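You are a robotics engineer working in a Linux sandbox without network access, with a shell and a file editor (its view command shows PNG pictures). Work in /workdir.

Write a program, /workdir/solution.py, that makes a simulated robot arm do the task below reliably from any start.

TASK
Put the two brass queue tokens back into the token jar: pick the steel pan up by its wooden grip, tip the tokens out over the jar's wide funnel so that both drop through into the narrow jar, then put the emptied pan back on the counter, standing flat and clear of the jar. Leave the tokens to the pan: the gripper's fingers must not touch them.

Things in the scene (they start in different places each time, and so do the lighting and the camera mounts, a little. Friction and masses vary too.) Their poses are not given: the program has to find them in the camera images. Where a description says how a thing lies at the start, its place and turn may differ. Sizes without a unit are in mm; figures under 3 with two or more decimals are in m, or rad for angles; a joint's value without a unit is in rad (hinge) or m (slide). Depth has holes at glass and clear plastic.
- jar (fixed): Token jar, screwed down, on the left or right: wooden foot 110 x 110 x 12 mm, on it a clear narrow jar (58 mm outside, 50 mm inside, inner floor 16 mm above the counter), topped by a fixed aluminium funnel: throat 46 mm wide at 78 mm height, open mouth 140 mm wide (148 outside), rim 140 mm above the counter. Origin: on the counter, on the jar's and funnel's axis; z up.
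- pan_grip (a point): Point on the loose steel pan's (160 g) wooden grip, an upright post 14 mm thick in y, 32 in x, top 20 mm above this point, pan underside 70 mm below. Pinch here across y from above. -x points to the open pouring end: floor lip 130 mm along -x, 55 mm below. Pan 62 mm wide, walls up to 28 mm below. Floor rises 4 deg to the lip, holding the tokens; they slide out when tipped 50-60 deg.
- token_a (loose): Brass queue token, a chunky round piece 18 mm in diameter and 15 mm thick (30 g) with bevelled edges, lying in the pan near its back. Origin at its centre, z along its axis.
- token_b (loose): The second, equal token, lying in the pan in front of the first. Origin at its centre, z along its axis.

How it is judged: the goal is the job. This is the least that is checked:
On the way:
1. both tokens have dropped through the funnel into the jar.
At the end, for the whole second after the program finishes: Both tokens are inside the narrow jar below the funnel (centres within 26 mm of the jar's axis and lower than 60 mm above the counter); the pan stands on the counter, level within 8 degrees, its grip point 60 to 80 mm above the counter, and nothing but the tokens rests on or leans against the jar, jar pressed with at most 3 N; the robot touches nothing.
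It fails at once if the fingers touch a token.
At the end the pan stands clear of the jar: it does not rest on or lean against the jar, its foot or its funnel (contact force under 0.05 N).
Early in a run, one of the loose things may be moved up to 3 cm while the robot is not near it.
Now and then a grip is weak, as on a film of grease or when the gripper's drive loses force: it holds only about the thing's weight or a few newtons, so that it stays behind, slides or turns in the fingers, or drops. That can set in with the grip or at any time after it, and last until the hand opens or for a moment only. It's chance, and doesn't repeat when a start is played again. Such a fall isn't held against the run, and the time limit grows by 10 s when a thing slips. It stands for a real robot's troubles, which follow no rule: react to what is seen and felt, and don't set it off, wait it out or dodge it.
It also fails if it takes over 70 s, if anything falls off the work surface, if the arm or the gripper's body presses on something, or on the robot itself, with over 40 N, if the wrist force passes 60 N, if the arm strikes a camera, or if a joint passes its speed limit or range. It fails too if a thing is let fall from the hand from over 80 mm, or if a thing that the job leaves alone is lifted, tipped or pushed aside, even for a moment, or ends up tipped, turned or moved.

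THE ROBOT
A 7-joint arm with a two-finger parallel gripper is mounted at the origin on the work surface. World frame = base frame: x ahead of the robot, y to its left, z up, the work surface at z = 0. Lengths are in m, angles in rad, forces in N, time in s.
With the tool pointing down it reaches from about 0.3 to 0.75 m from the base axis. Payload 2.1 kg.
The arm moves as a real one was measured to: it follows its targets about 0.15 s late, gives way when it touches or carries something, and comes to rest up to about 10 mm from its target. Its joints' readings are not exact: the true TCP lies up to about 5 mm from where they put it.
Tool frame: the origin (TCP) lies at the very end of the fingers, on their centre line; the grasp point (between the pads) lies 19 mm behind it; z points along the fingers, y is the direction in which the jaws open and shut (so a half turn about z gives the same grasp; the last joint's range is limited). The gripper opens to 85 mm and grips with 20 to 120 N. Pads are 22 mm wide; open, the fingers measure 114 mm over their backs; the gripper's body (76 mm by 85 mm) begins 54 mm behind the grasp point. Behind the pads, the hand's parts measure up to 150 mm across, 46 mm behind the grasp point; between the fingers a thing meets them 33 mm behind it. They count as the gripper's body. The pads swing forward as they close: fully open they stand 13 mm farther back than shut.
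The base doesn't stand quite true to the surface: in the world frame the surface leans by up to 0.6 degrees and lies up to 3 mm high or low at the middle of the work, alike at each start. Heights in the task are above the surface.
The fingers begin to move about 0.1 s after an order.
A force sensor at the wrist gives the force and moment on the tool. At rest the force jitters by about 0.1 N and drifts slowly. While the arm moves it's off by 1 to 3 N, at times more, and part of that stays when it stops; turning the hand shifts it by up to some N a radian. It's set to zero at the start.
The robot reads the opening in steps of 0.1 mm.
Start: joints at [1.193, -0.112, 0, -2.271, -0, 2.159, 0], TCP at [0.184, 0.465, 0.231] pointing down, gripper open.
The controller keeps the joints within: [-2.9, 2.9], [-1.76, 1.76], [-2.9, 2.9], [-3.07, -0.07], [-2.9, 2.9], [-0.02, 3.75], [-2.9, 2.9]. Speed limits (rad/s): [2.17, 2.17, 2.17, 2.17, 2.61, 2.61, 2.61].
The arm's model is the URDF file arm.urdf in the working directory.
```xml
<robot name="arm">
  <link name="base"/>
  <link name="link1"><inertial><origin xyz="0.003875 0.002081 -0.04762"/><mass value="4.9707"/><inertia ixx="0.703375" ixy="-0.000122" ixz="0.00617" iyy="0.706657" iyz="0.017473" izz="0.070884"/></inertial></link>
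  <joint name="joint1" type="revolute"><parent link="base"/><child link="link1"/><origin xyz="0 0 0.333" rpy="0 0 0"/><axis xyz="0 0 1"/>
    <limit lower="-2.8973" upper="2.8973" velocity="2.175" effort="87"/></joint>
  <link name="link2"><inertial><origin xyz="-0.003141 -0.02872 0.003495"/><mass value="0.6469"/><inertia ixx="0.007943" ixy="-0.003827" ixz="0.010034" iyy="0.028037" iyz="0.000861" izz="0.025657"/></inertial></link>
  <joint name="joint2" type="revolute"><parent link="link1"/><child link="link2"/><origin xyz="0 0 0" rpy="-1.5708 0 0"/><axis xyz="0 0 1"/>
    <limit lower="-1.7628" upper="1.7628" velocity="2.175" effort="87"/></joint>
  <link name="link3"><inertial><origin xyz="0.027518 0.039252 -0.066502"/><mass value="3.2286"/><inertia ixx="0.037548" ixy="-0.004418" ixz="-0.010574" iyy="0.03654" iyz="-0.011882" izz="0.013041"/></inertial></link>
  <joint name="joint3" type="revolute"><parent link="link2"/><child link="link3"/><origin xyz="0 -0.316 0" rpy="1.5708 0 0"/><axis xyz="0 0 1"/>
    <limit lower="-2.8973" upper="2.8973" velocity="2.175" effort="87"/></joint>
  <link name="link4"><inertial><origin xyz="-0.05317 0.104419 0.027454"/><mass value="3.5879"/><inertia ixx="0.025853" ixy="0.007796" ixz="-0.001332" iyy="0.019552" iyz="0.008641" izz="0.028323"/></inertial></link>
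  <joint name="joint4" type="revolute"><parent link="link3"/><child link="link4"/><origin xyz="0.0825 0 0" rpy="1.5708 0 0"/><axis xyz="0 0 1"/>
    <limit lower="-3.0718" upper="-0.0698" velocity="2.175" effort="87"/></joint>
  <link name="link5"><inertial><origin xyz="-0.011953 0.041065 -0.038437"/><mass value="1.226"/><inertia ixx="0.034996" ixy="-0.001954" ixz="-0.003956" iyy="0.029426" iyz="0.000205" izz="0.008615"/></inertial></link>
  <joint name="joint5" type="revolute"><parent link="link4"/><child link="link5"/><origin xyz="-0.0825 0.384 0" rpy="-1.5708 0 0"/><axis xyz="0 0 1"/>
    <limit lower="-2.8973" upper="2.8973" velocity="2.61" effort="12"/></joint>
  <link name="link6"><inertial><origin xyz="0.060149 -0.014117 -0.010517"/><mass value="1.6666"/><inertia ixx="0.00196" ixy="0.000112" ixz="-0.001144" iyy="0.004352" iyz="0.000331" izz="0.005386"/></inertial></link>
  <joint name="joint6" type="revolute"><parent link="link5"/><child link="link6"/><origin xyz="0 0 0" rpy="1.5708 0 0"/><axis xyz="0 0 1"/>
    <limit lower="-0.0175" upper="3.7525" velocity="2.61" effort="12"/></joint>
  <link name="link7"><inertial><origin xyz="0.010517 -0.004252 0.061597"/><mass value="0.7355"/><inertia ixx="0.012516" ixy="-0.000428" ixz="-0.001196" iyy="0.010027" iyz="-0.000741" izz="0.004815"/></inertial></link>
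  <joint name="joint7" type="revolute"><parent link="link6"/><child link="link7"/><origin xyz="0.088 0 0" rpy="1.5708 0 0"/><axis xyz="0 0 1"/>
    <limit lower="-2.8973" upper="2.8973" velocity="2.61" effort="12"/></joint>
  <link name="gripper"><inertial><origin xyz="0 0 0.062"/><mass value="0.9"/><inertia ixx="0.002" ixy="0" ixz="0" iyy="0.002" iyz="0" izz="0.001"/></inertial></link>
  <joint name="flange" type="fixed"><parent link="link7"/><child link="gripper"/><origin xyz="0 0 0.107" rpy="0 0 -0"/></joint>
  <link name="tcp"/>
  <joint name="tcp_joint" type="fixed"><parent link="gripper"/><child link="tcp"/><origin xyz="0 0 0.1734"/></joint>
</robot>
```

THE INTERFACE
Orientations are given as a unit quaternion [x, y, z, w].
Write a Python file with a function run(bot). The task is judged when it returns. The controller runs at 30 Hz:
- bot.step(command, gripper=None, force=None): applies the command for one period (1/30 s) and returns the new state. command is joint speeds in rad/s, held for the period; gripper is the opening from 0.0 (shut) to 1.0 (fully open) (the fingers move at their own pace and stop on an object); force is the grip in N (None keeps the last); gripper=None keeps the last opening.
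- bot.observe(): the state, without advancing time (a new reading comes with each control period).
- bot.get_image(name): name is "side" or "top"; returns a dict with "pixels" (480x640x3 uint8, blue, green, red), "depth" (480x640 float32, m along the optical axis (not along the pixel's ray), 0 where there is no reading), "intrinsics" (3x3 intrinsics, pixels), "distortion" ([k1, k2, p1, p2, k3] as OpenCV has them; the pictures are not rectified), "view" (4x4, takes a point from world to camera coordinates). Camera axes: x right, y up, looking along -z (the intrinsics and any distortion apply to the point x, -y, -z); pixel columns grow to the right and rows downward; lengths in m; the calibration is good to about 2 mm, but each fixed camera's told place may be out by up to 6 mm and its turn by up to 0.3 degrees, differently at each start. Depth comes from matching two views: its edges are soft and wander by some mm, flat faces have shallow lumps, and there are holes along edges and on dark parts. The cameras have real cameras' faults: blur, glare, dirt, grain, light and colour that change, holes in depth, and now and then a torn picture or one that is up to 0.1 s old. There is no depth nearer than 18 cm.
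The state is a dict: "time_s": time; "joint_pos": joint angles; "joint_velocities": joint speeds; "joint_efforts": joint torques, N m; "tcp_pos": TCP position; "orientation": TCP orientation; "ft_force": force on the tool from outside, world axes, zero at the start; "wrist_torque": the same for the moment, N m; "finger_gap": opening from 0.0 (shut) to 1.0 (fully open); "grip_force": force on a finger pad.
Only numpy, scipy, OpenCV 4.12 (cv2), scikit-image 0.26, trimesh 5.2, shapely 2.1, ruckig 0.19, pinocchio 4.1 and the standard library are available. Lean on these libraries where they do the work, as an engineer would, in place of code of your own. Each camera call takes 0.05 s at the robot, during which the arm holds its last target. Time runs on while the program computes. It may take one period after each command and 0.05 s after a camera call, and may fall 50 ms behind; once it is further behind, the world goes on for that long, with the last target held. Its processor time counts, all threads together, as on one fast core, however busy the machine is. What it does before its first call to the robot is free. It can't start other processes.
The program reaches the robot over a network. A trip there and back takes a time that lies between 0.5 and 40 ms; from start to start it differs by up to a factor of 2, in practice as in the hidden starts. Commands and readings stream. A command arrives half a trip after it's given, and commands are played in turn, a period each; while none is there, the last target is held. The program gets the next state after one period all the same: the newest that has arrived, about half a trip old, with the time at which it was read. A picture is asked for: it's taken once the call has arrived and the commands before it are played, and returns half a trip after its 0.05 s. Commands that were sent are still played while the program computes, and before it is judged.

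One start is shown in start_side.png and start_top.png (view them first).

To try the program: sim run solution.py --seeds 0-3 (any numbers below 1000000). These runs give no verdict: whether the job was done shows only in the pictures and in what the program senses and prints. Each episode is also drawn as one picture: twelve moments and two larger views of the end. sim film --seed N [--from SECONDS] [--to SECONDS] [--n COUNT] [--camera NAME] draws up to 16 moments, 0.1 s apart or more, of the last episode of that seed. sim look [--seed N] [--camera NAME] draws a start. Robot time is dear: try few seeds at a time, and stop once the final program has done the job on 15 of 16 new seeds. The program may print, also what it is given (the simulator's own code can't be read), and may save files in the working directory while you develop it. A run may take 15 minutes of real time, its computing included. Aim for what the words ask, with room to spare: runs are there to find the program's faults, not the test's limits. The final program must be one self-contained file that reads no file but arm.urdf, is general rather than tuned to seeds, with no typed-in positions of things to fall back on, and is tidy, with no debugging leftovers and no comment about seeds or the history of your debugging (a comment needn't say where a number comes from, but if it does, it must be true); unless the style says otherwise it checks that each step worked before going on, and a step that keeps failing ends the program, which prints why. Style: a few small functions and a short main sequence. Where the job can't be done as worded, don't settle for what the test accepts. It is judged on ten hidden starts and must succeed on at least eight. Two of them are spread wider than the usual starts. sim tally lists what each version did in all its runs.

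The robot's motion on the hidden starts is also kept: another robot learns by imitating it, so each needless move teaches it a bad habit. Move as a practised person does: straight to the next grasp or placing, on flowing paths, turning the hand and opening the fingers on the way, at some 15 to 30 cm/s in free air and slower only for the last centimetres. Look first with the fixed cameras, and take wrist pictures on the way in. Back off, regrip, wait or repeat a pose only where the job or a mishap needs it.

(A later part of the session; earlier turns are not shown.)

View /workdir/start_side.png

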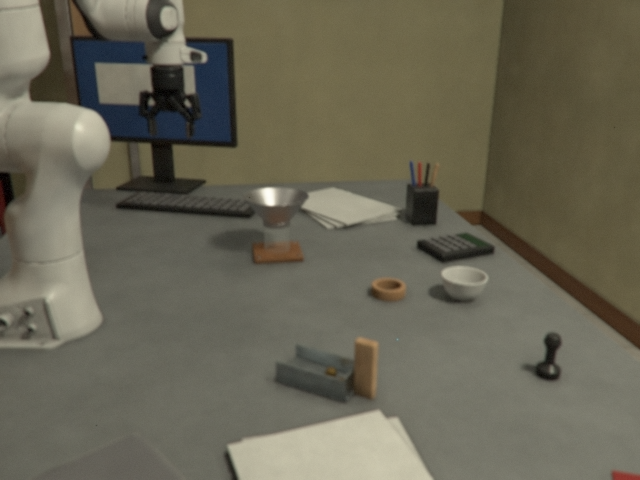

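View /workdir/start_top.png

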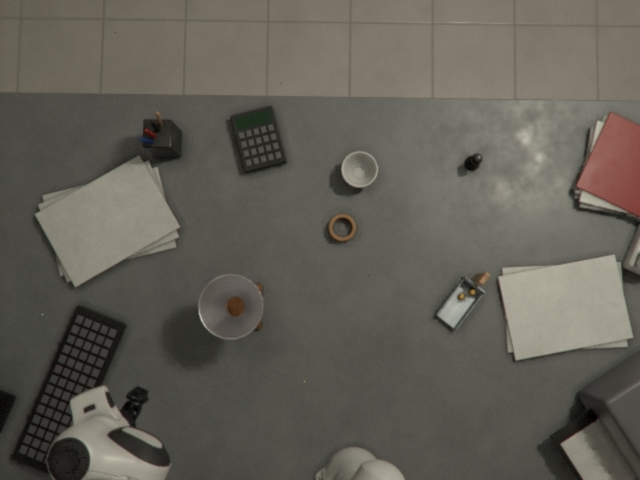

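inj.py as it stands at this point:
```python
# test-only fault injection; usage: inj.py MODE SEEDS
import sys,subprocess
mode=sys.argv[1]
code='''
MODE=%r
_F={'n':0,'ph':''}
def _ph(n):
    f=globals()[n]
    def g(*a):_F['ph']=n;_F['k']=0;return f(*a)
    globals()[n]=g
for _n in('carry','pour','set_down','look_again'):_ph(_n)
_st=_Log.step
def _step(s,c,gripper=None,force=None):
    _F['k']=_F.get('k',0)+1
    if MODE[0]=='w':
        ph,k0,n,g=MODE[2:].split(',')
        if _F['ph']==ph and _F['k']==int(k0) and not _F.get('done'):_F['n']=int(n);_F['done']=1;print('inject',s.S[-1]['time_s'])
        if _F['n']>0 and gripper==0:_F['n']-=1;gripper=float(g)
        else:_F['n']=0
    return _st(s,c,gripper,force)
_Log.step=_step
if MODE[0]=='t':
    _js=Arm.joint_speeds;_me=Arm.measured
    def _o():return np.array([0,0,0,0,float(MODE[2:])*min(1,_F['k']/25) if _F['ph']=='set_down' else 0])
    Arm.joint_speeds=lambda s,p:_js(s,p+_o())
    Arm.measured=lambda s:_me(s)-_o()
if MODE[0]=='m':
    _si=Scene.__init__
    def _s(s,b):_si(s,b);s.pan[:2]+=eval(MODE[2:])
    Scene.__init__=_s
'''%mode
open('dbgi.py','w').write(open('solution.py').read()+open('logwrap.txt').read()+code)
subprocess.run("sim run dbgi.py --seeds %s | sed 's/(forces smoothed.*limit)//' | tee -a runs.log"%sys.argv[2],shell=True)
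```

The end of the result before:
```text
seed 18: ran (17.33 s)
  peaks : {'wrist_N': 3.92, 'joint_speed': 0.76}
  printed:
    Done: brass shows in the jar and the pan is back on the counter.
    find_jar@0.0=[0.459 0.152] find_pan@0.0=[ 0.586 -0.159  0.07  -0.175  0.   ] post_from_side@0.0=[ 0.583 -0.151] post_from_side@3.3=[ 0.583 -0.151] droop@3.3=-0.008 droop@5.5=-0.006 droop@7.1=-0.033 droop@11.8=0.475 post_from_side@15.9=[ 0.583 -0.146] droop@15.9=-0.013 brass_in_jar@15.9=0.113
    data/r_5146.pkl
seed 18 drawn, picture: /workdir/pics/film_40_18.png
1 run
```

```bash
cd /workdir; sim run solution.py --seeds 100-107 | sed 's/(forces smoothed.*limit)//' | tee final.log;  sim run solution.py --seeds 108-115 | sed 's/(forces smoothed.*limit)//' | tee -a final.log
cat > mont.py <<'E'
import re,cv2,numpy as np,sys
F=re.findall(r'seed (\d+) drawn, picture: (\S+)',open('final.log').read())
for k in range(0,len(F),8):
    T=[]
    for s,f in F[k:k+8]:
        im=cv2.imread(f)[675:];t=np.hstack([im[140:310,170:490],im[170:340+30,850:1100][:170+30]][0:1])
        a=cv2.resize(im[130:300,170:490],None,fx=2,fy=2,interpolation=cv2.INTER_CUBIC);b=cv2.resize(im[150:380,840:1083],(360,340),interpolation=cv2.INTER_CUBIC)
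        r=np.hstack([a,b]);r=np.clip(r*(120/r.mean()),0,255).astype(np.uint8);cv2.putText(r,s,(5,25),0,.8,(0,255,255),2);T.append(r)
    T+=[T[0]*0]*(len(T)%2)
    cv2.imwrite('m%d.png'%(k//8),np.vstack([np.hstack(T[i:i+2]) for i in range(0,len(T),2)]))
E
python3 mont.py
```

View /workdir/m0.png

View /workdir/m1.png

```text
seed 100: ran (18.34 s, 0.1 s of it while the program computed)
  peaks : {'wrist_N': 5.81, 'joint_speed': 0.64}
  printed:
    The grip is weak: gripping again.
    Done: brass shows in the jar and the pan is back on the counter.
seed 101: ran (17.07 s, 0.08 s of it while the program computed)
  peaks : {'wrist_N': 4.71, 'joint_speed': 0.62}
  printed:
    Done: brass shows in the jar and the pan is back on the counter.
seed 102: ran (17.33 s, 0.07 s of it while the program computed)
  peaks : {'wrist_N': 5.0, 'joint_speed': 0.61}
  printed:
    The grip is weak: gripping again.
    Done: brass shows in the jar and the pan is back on the counter.
seed 103: ran (18.25 s, 0.07 s of it while the program computed)
  peaks : {'wrist_N': 3.6, 'joint_speed': 0.65}
  printed:
    Done: brass shows in the jar and the pan is back on the counter.
seed 104: ran (16.2 s, 0.06 s of it while the program computed)
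  peaks : {'wrist_N': 4.66, 'joint_speed': 0.57}
  printed:
    Done: brass shows in the jar and the pan is back on the counter.
seed 105: ran (16.68 s, 0.07 s of it while the program computed)
  peaks : {'wrist_N': 4.0, 'joint_speed': 0.57}
  printed:
    Done: brass shows in the jar and the pan is back on the counter.
seed 106: ran (16.72 s, 0.08 s of it while the program computed)
  peaks : {'wrist_N': 3.96, 'joint_speed': 0.58}
  printed:
    Done: brass shows in the jar and the pan is back on the counter.
seed 107: ran (16.61 s, 0.07 s of it while the program computed)
  peaks : {'wrist_N': 3.54, 'joint_speed': 0.46}
  printed:
    Done: brass shows in the jar and the pan is back on the counter.
seed 100 drawn, picture: /workdir/pics/film_48_100.png
seed 101 drawn, picture: /workdir/pics/film_48_101.png
seed 102 drawn, picture: /workdir/pics/film_48_102.png
seed 103 drawn, picture: /workdir/pics/film_48_103.png
seed 104 drawn, picture: /workdir/pics/film_48_104.png
seed 105 drawn, picture: /workdir/pics/film_48_105.png
seed 106 drawn, picture: /workdir/pics/film_48_106.png
seed 107 drawn, picture: /workdir/pics/film_48_107.png
8 run
seed 108: ran (16.08 s, 0.1 s of it while the program computed)
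  peaks : {'wrist_N': 4.26, 'joint_speed': 0.57}
  printed:
    Done: brass shows in the jar and the pan is back on the counter.
seed 109: ran (16.75 s, 0.08 s of it while the program computed)
  peaks : {'wrist_N': 3.75, 'joint_speed': 0.53}
  printed:
    Done: brass shows in the jar and the pan is back on the counter.
seed 110: ran (18.56 s)
  peaks : {'wrist_N': 5.46, 'joint_speed': 0.61}
  printed:
    The grip is weak: gripping again.
    Done: brass shows in the jar and the pan is back on the counter.
seed 111: ran (16.17 s, 0.1 s of it while the program computed)
  peaks : {'wrist_N': 4.15, 'joint_speed': 0.54}
  printed:
    Done: brass shows in the jar and the pan is back on the counter.
seed 112: ran (16.93 s, 0.06 s of it while the program computed)
  peaks : {'wrist_N': 4.38, 'joint_speed': 0.66}
  printed:
    Done: brass shows in the jar and the pan is back on the counter.
seed 113: ran (16.61 s, 0.07 s of it while the program computed)
  peaks : {'wrist_N': 5.05, 'joint_speed': 0.53}
  printed:
    Done: brass shows in the jar and the pan is back on the counter.
seed 114: ran (16.96 s, 0.09 s of it while the program computed)
  peaks : {'wrist_N': 4.36, 'joint_speed': 0.67}
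  printed:
    Done: brass shows in the jar and the pan is back on the counter.
seed 115: ran (18.39 s, 0.08 s of it while the program computed)
  peaks : {'wrist_N': 3.49, 'joint_speed': 0.48}
  printed:
    Done: brass shows in the jar and the pan is back on the counter.
seed 108 drawn, picture: /workdir/pics/film_56_108.png
seed 109 drawn, picture: /workdir/pics/film_56_109.png
seed 110 drawn, picture: /workdir/pics/film_56_110.png
seed 111 drawn, picture: /workdir/pics/film_56_111.png
seed 112 drawn, picture: /workdir/pics/film_56_112.png
seed 113 drawn, picture: /workdir/pics/film_56_113.png
seed 114 drawn, picture: /workdir/pics/film_56_114.png
seed 115 drawn, picture: /workdir/pics/film_56_115.png
8 run
```

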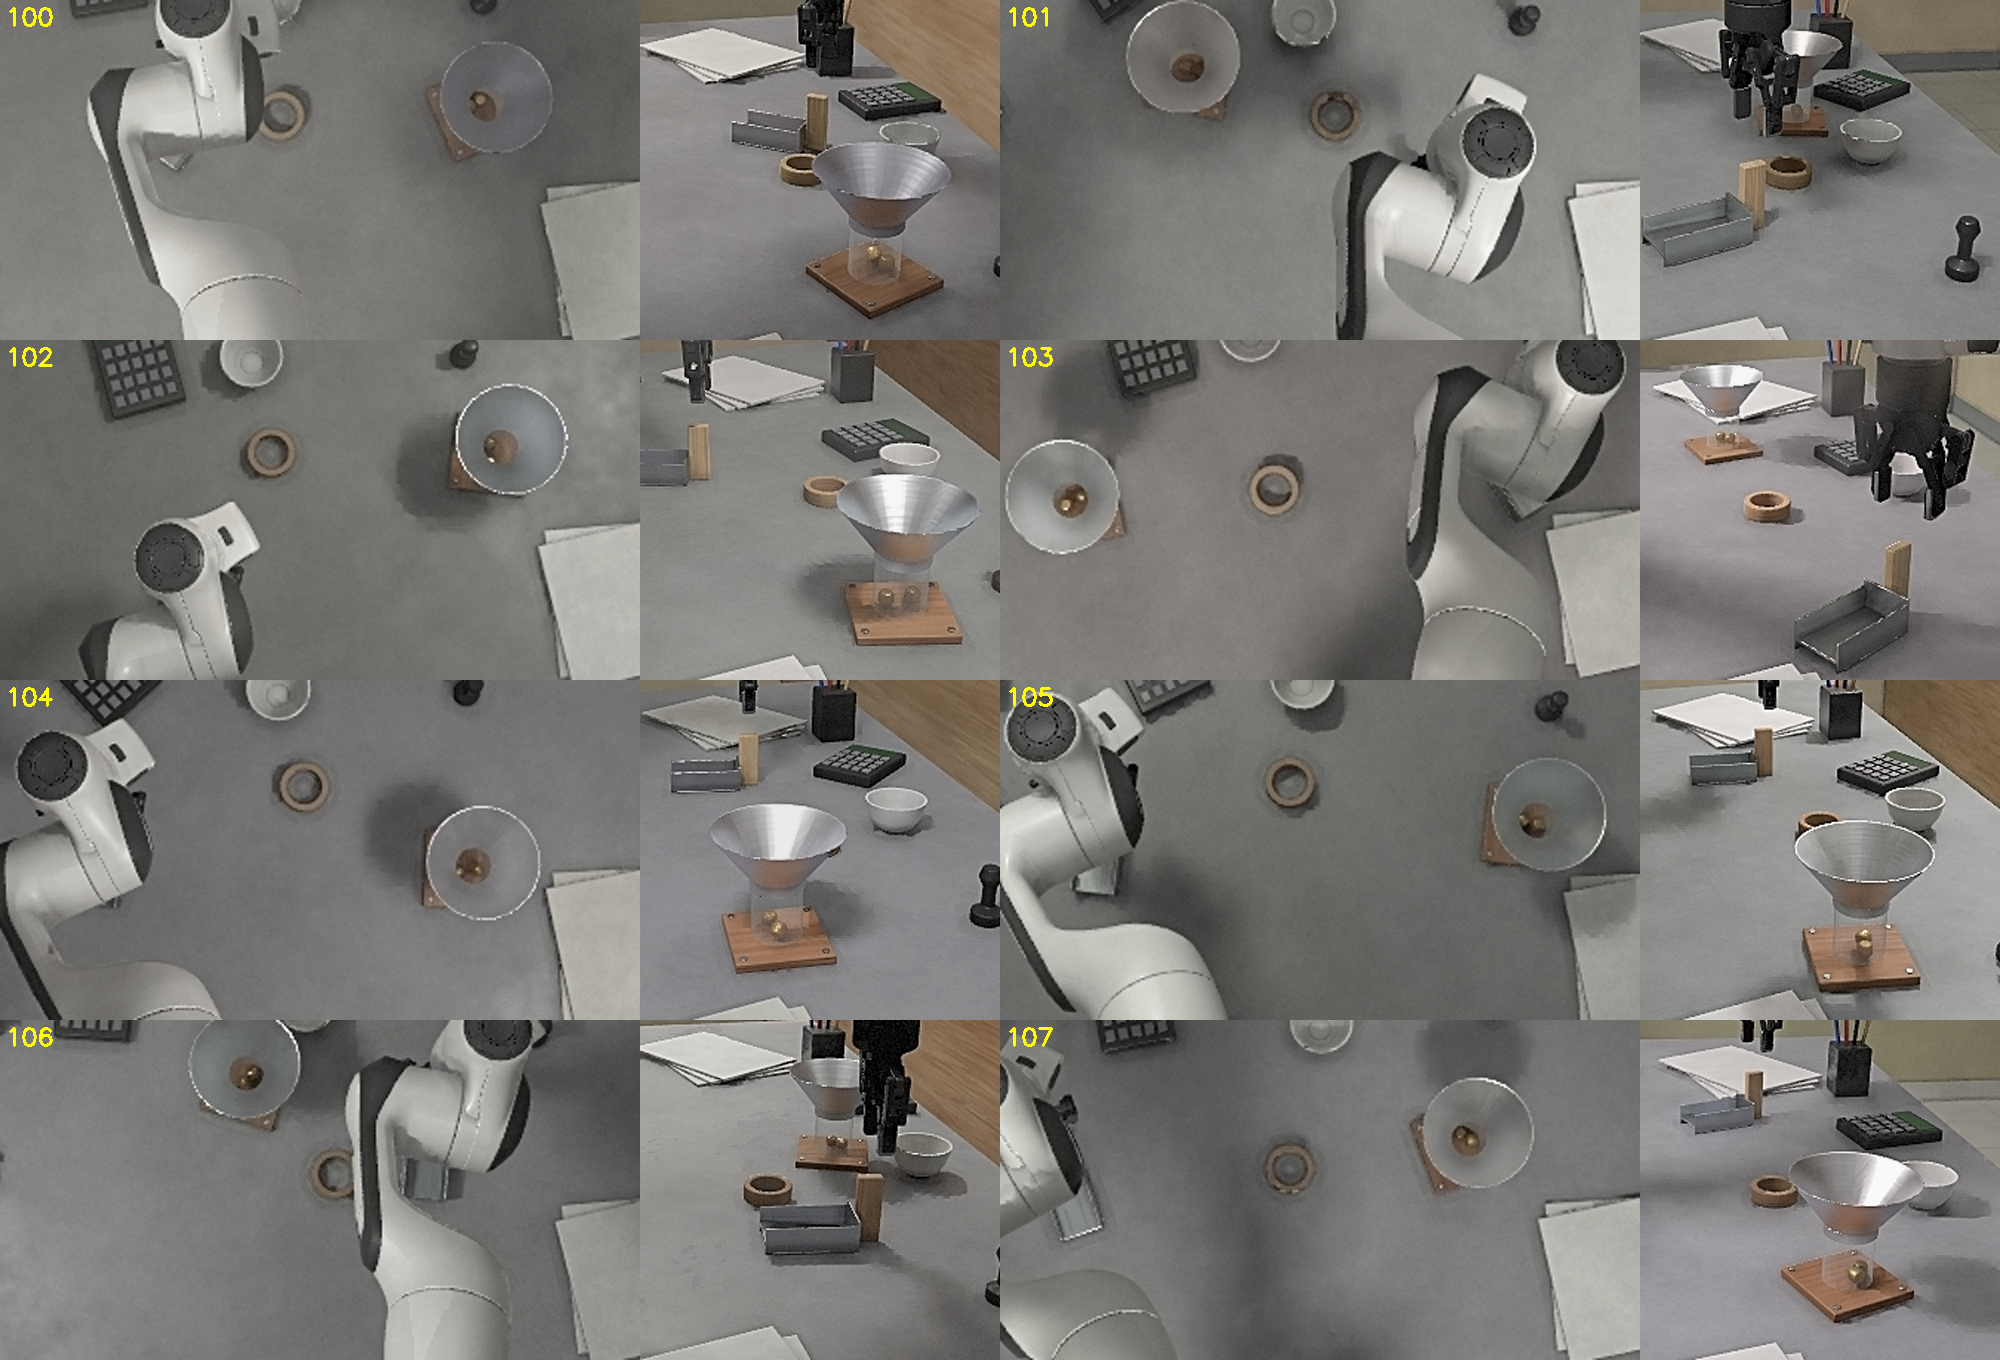

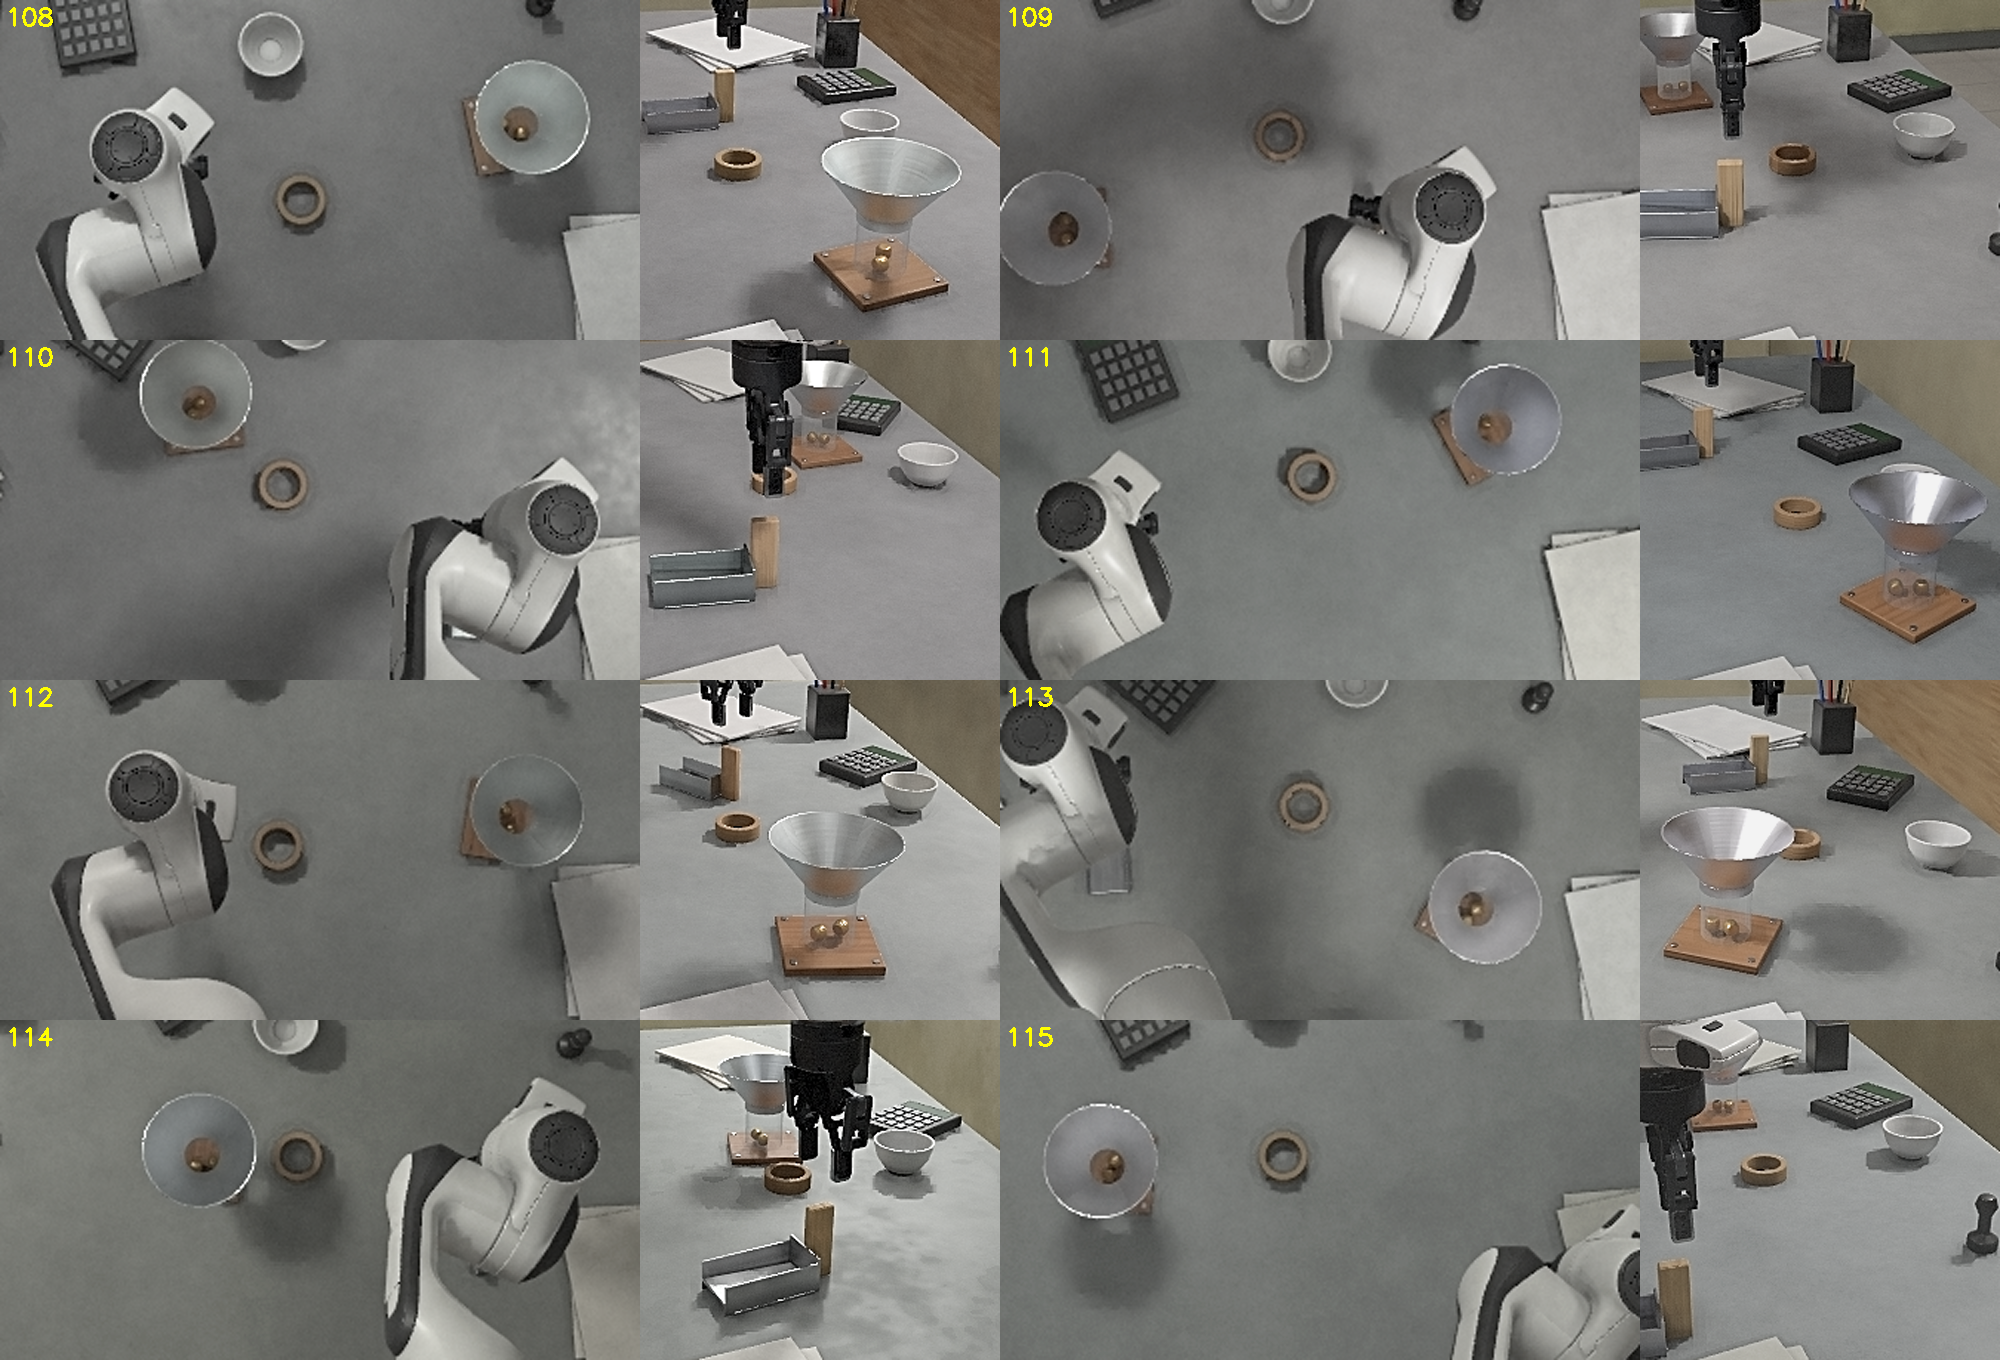

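```bash
cd /workdir; sim film --seed 101 --from 11 --to 11.5 --n 1 --camera side; python3 - <<'E'
import cv2,numpy as np,glob
a=cv2.imread('pics/film_48_101.png')[675:];b=cv2.imread('pics/film_48_107.png')[675:];c=cv2.imread('pics/film_56_115.png')[675:]
z=lambda im,x,y,h:cv2.resize(im[y-h:y+h,x-h:x+h],(400,400),interpolation=cv2.INTER_CUBIC)
p=cv2.imread(glob.glob('pics/part_*_101.png')[0]);print(p.shape)
cv2.imwrite('o.png',np.hstack([z(a,264,163,18),z(a,946,225,20),z(b,403,190,18),z(b,987,320,22),z(c,840,340,80)]))
cv2.imwrite('a.png',p)
E
sim tally | tail -8
```

View /workdir/o.png

View /workdir/a.png

```text
picture: /workdir/pics/part_3_101.png
(450, 1200, 3)
version 8, dbgi.py: 1 runs, on seeds 14; peak wrist force 4 N, highest fall 175 mm, largest shift of a thing to be left alone 2 mm
version 9, dbgi.py: 1 runs, on seeds 16; peak wrist force 4 N, highest fall 112 mm, largest shift of a thing to be left alone 0 mm
version 10, dbgi.py: 1 runs, on seeds 14; peak wrist force 4 N, highest fall 164 mm, largest shift of a thing to be left alone 0 mm
version 11, dbgi.py: 1 runs, on seeds 16; peak wrist force 5 N, highest fall 2 mm, largest shift of a thing to be left alone 0 mm
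version 12, dbgi.py: 1 runs, on seeds 16; peak wrist force 4 N, highest fall 56 mm, largest shift of a thing to be left alone 0 mm
version 13, dbgi.py: 1 runs, on seeds 18; peak wrist force 16 N, highest fall 48 mm, largest shift of a thing to be left alone 0 mm
version 14, dbgi.py: 1 runs, on seeds 18; peak wrist force 4 N, highest fall 60 mm, largest shift of a thing to be left alone 0 mm
version 15, solution.py as it stands: 16 runs, on seeds 100-115; peak wrist force 6 N, highest fall 74 mm, largest shift of a thing to be left alone 0 mm
```

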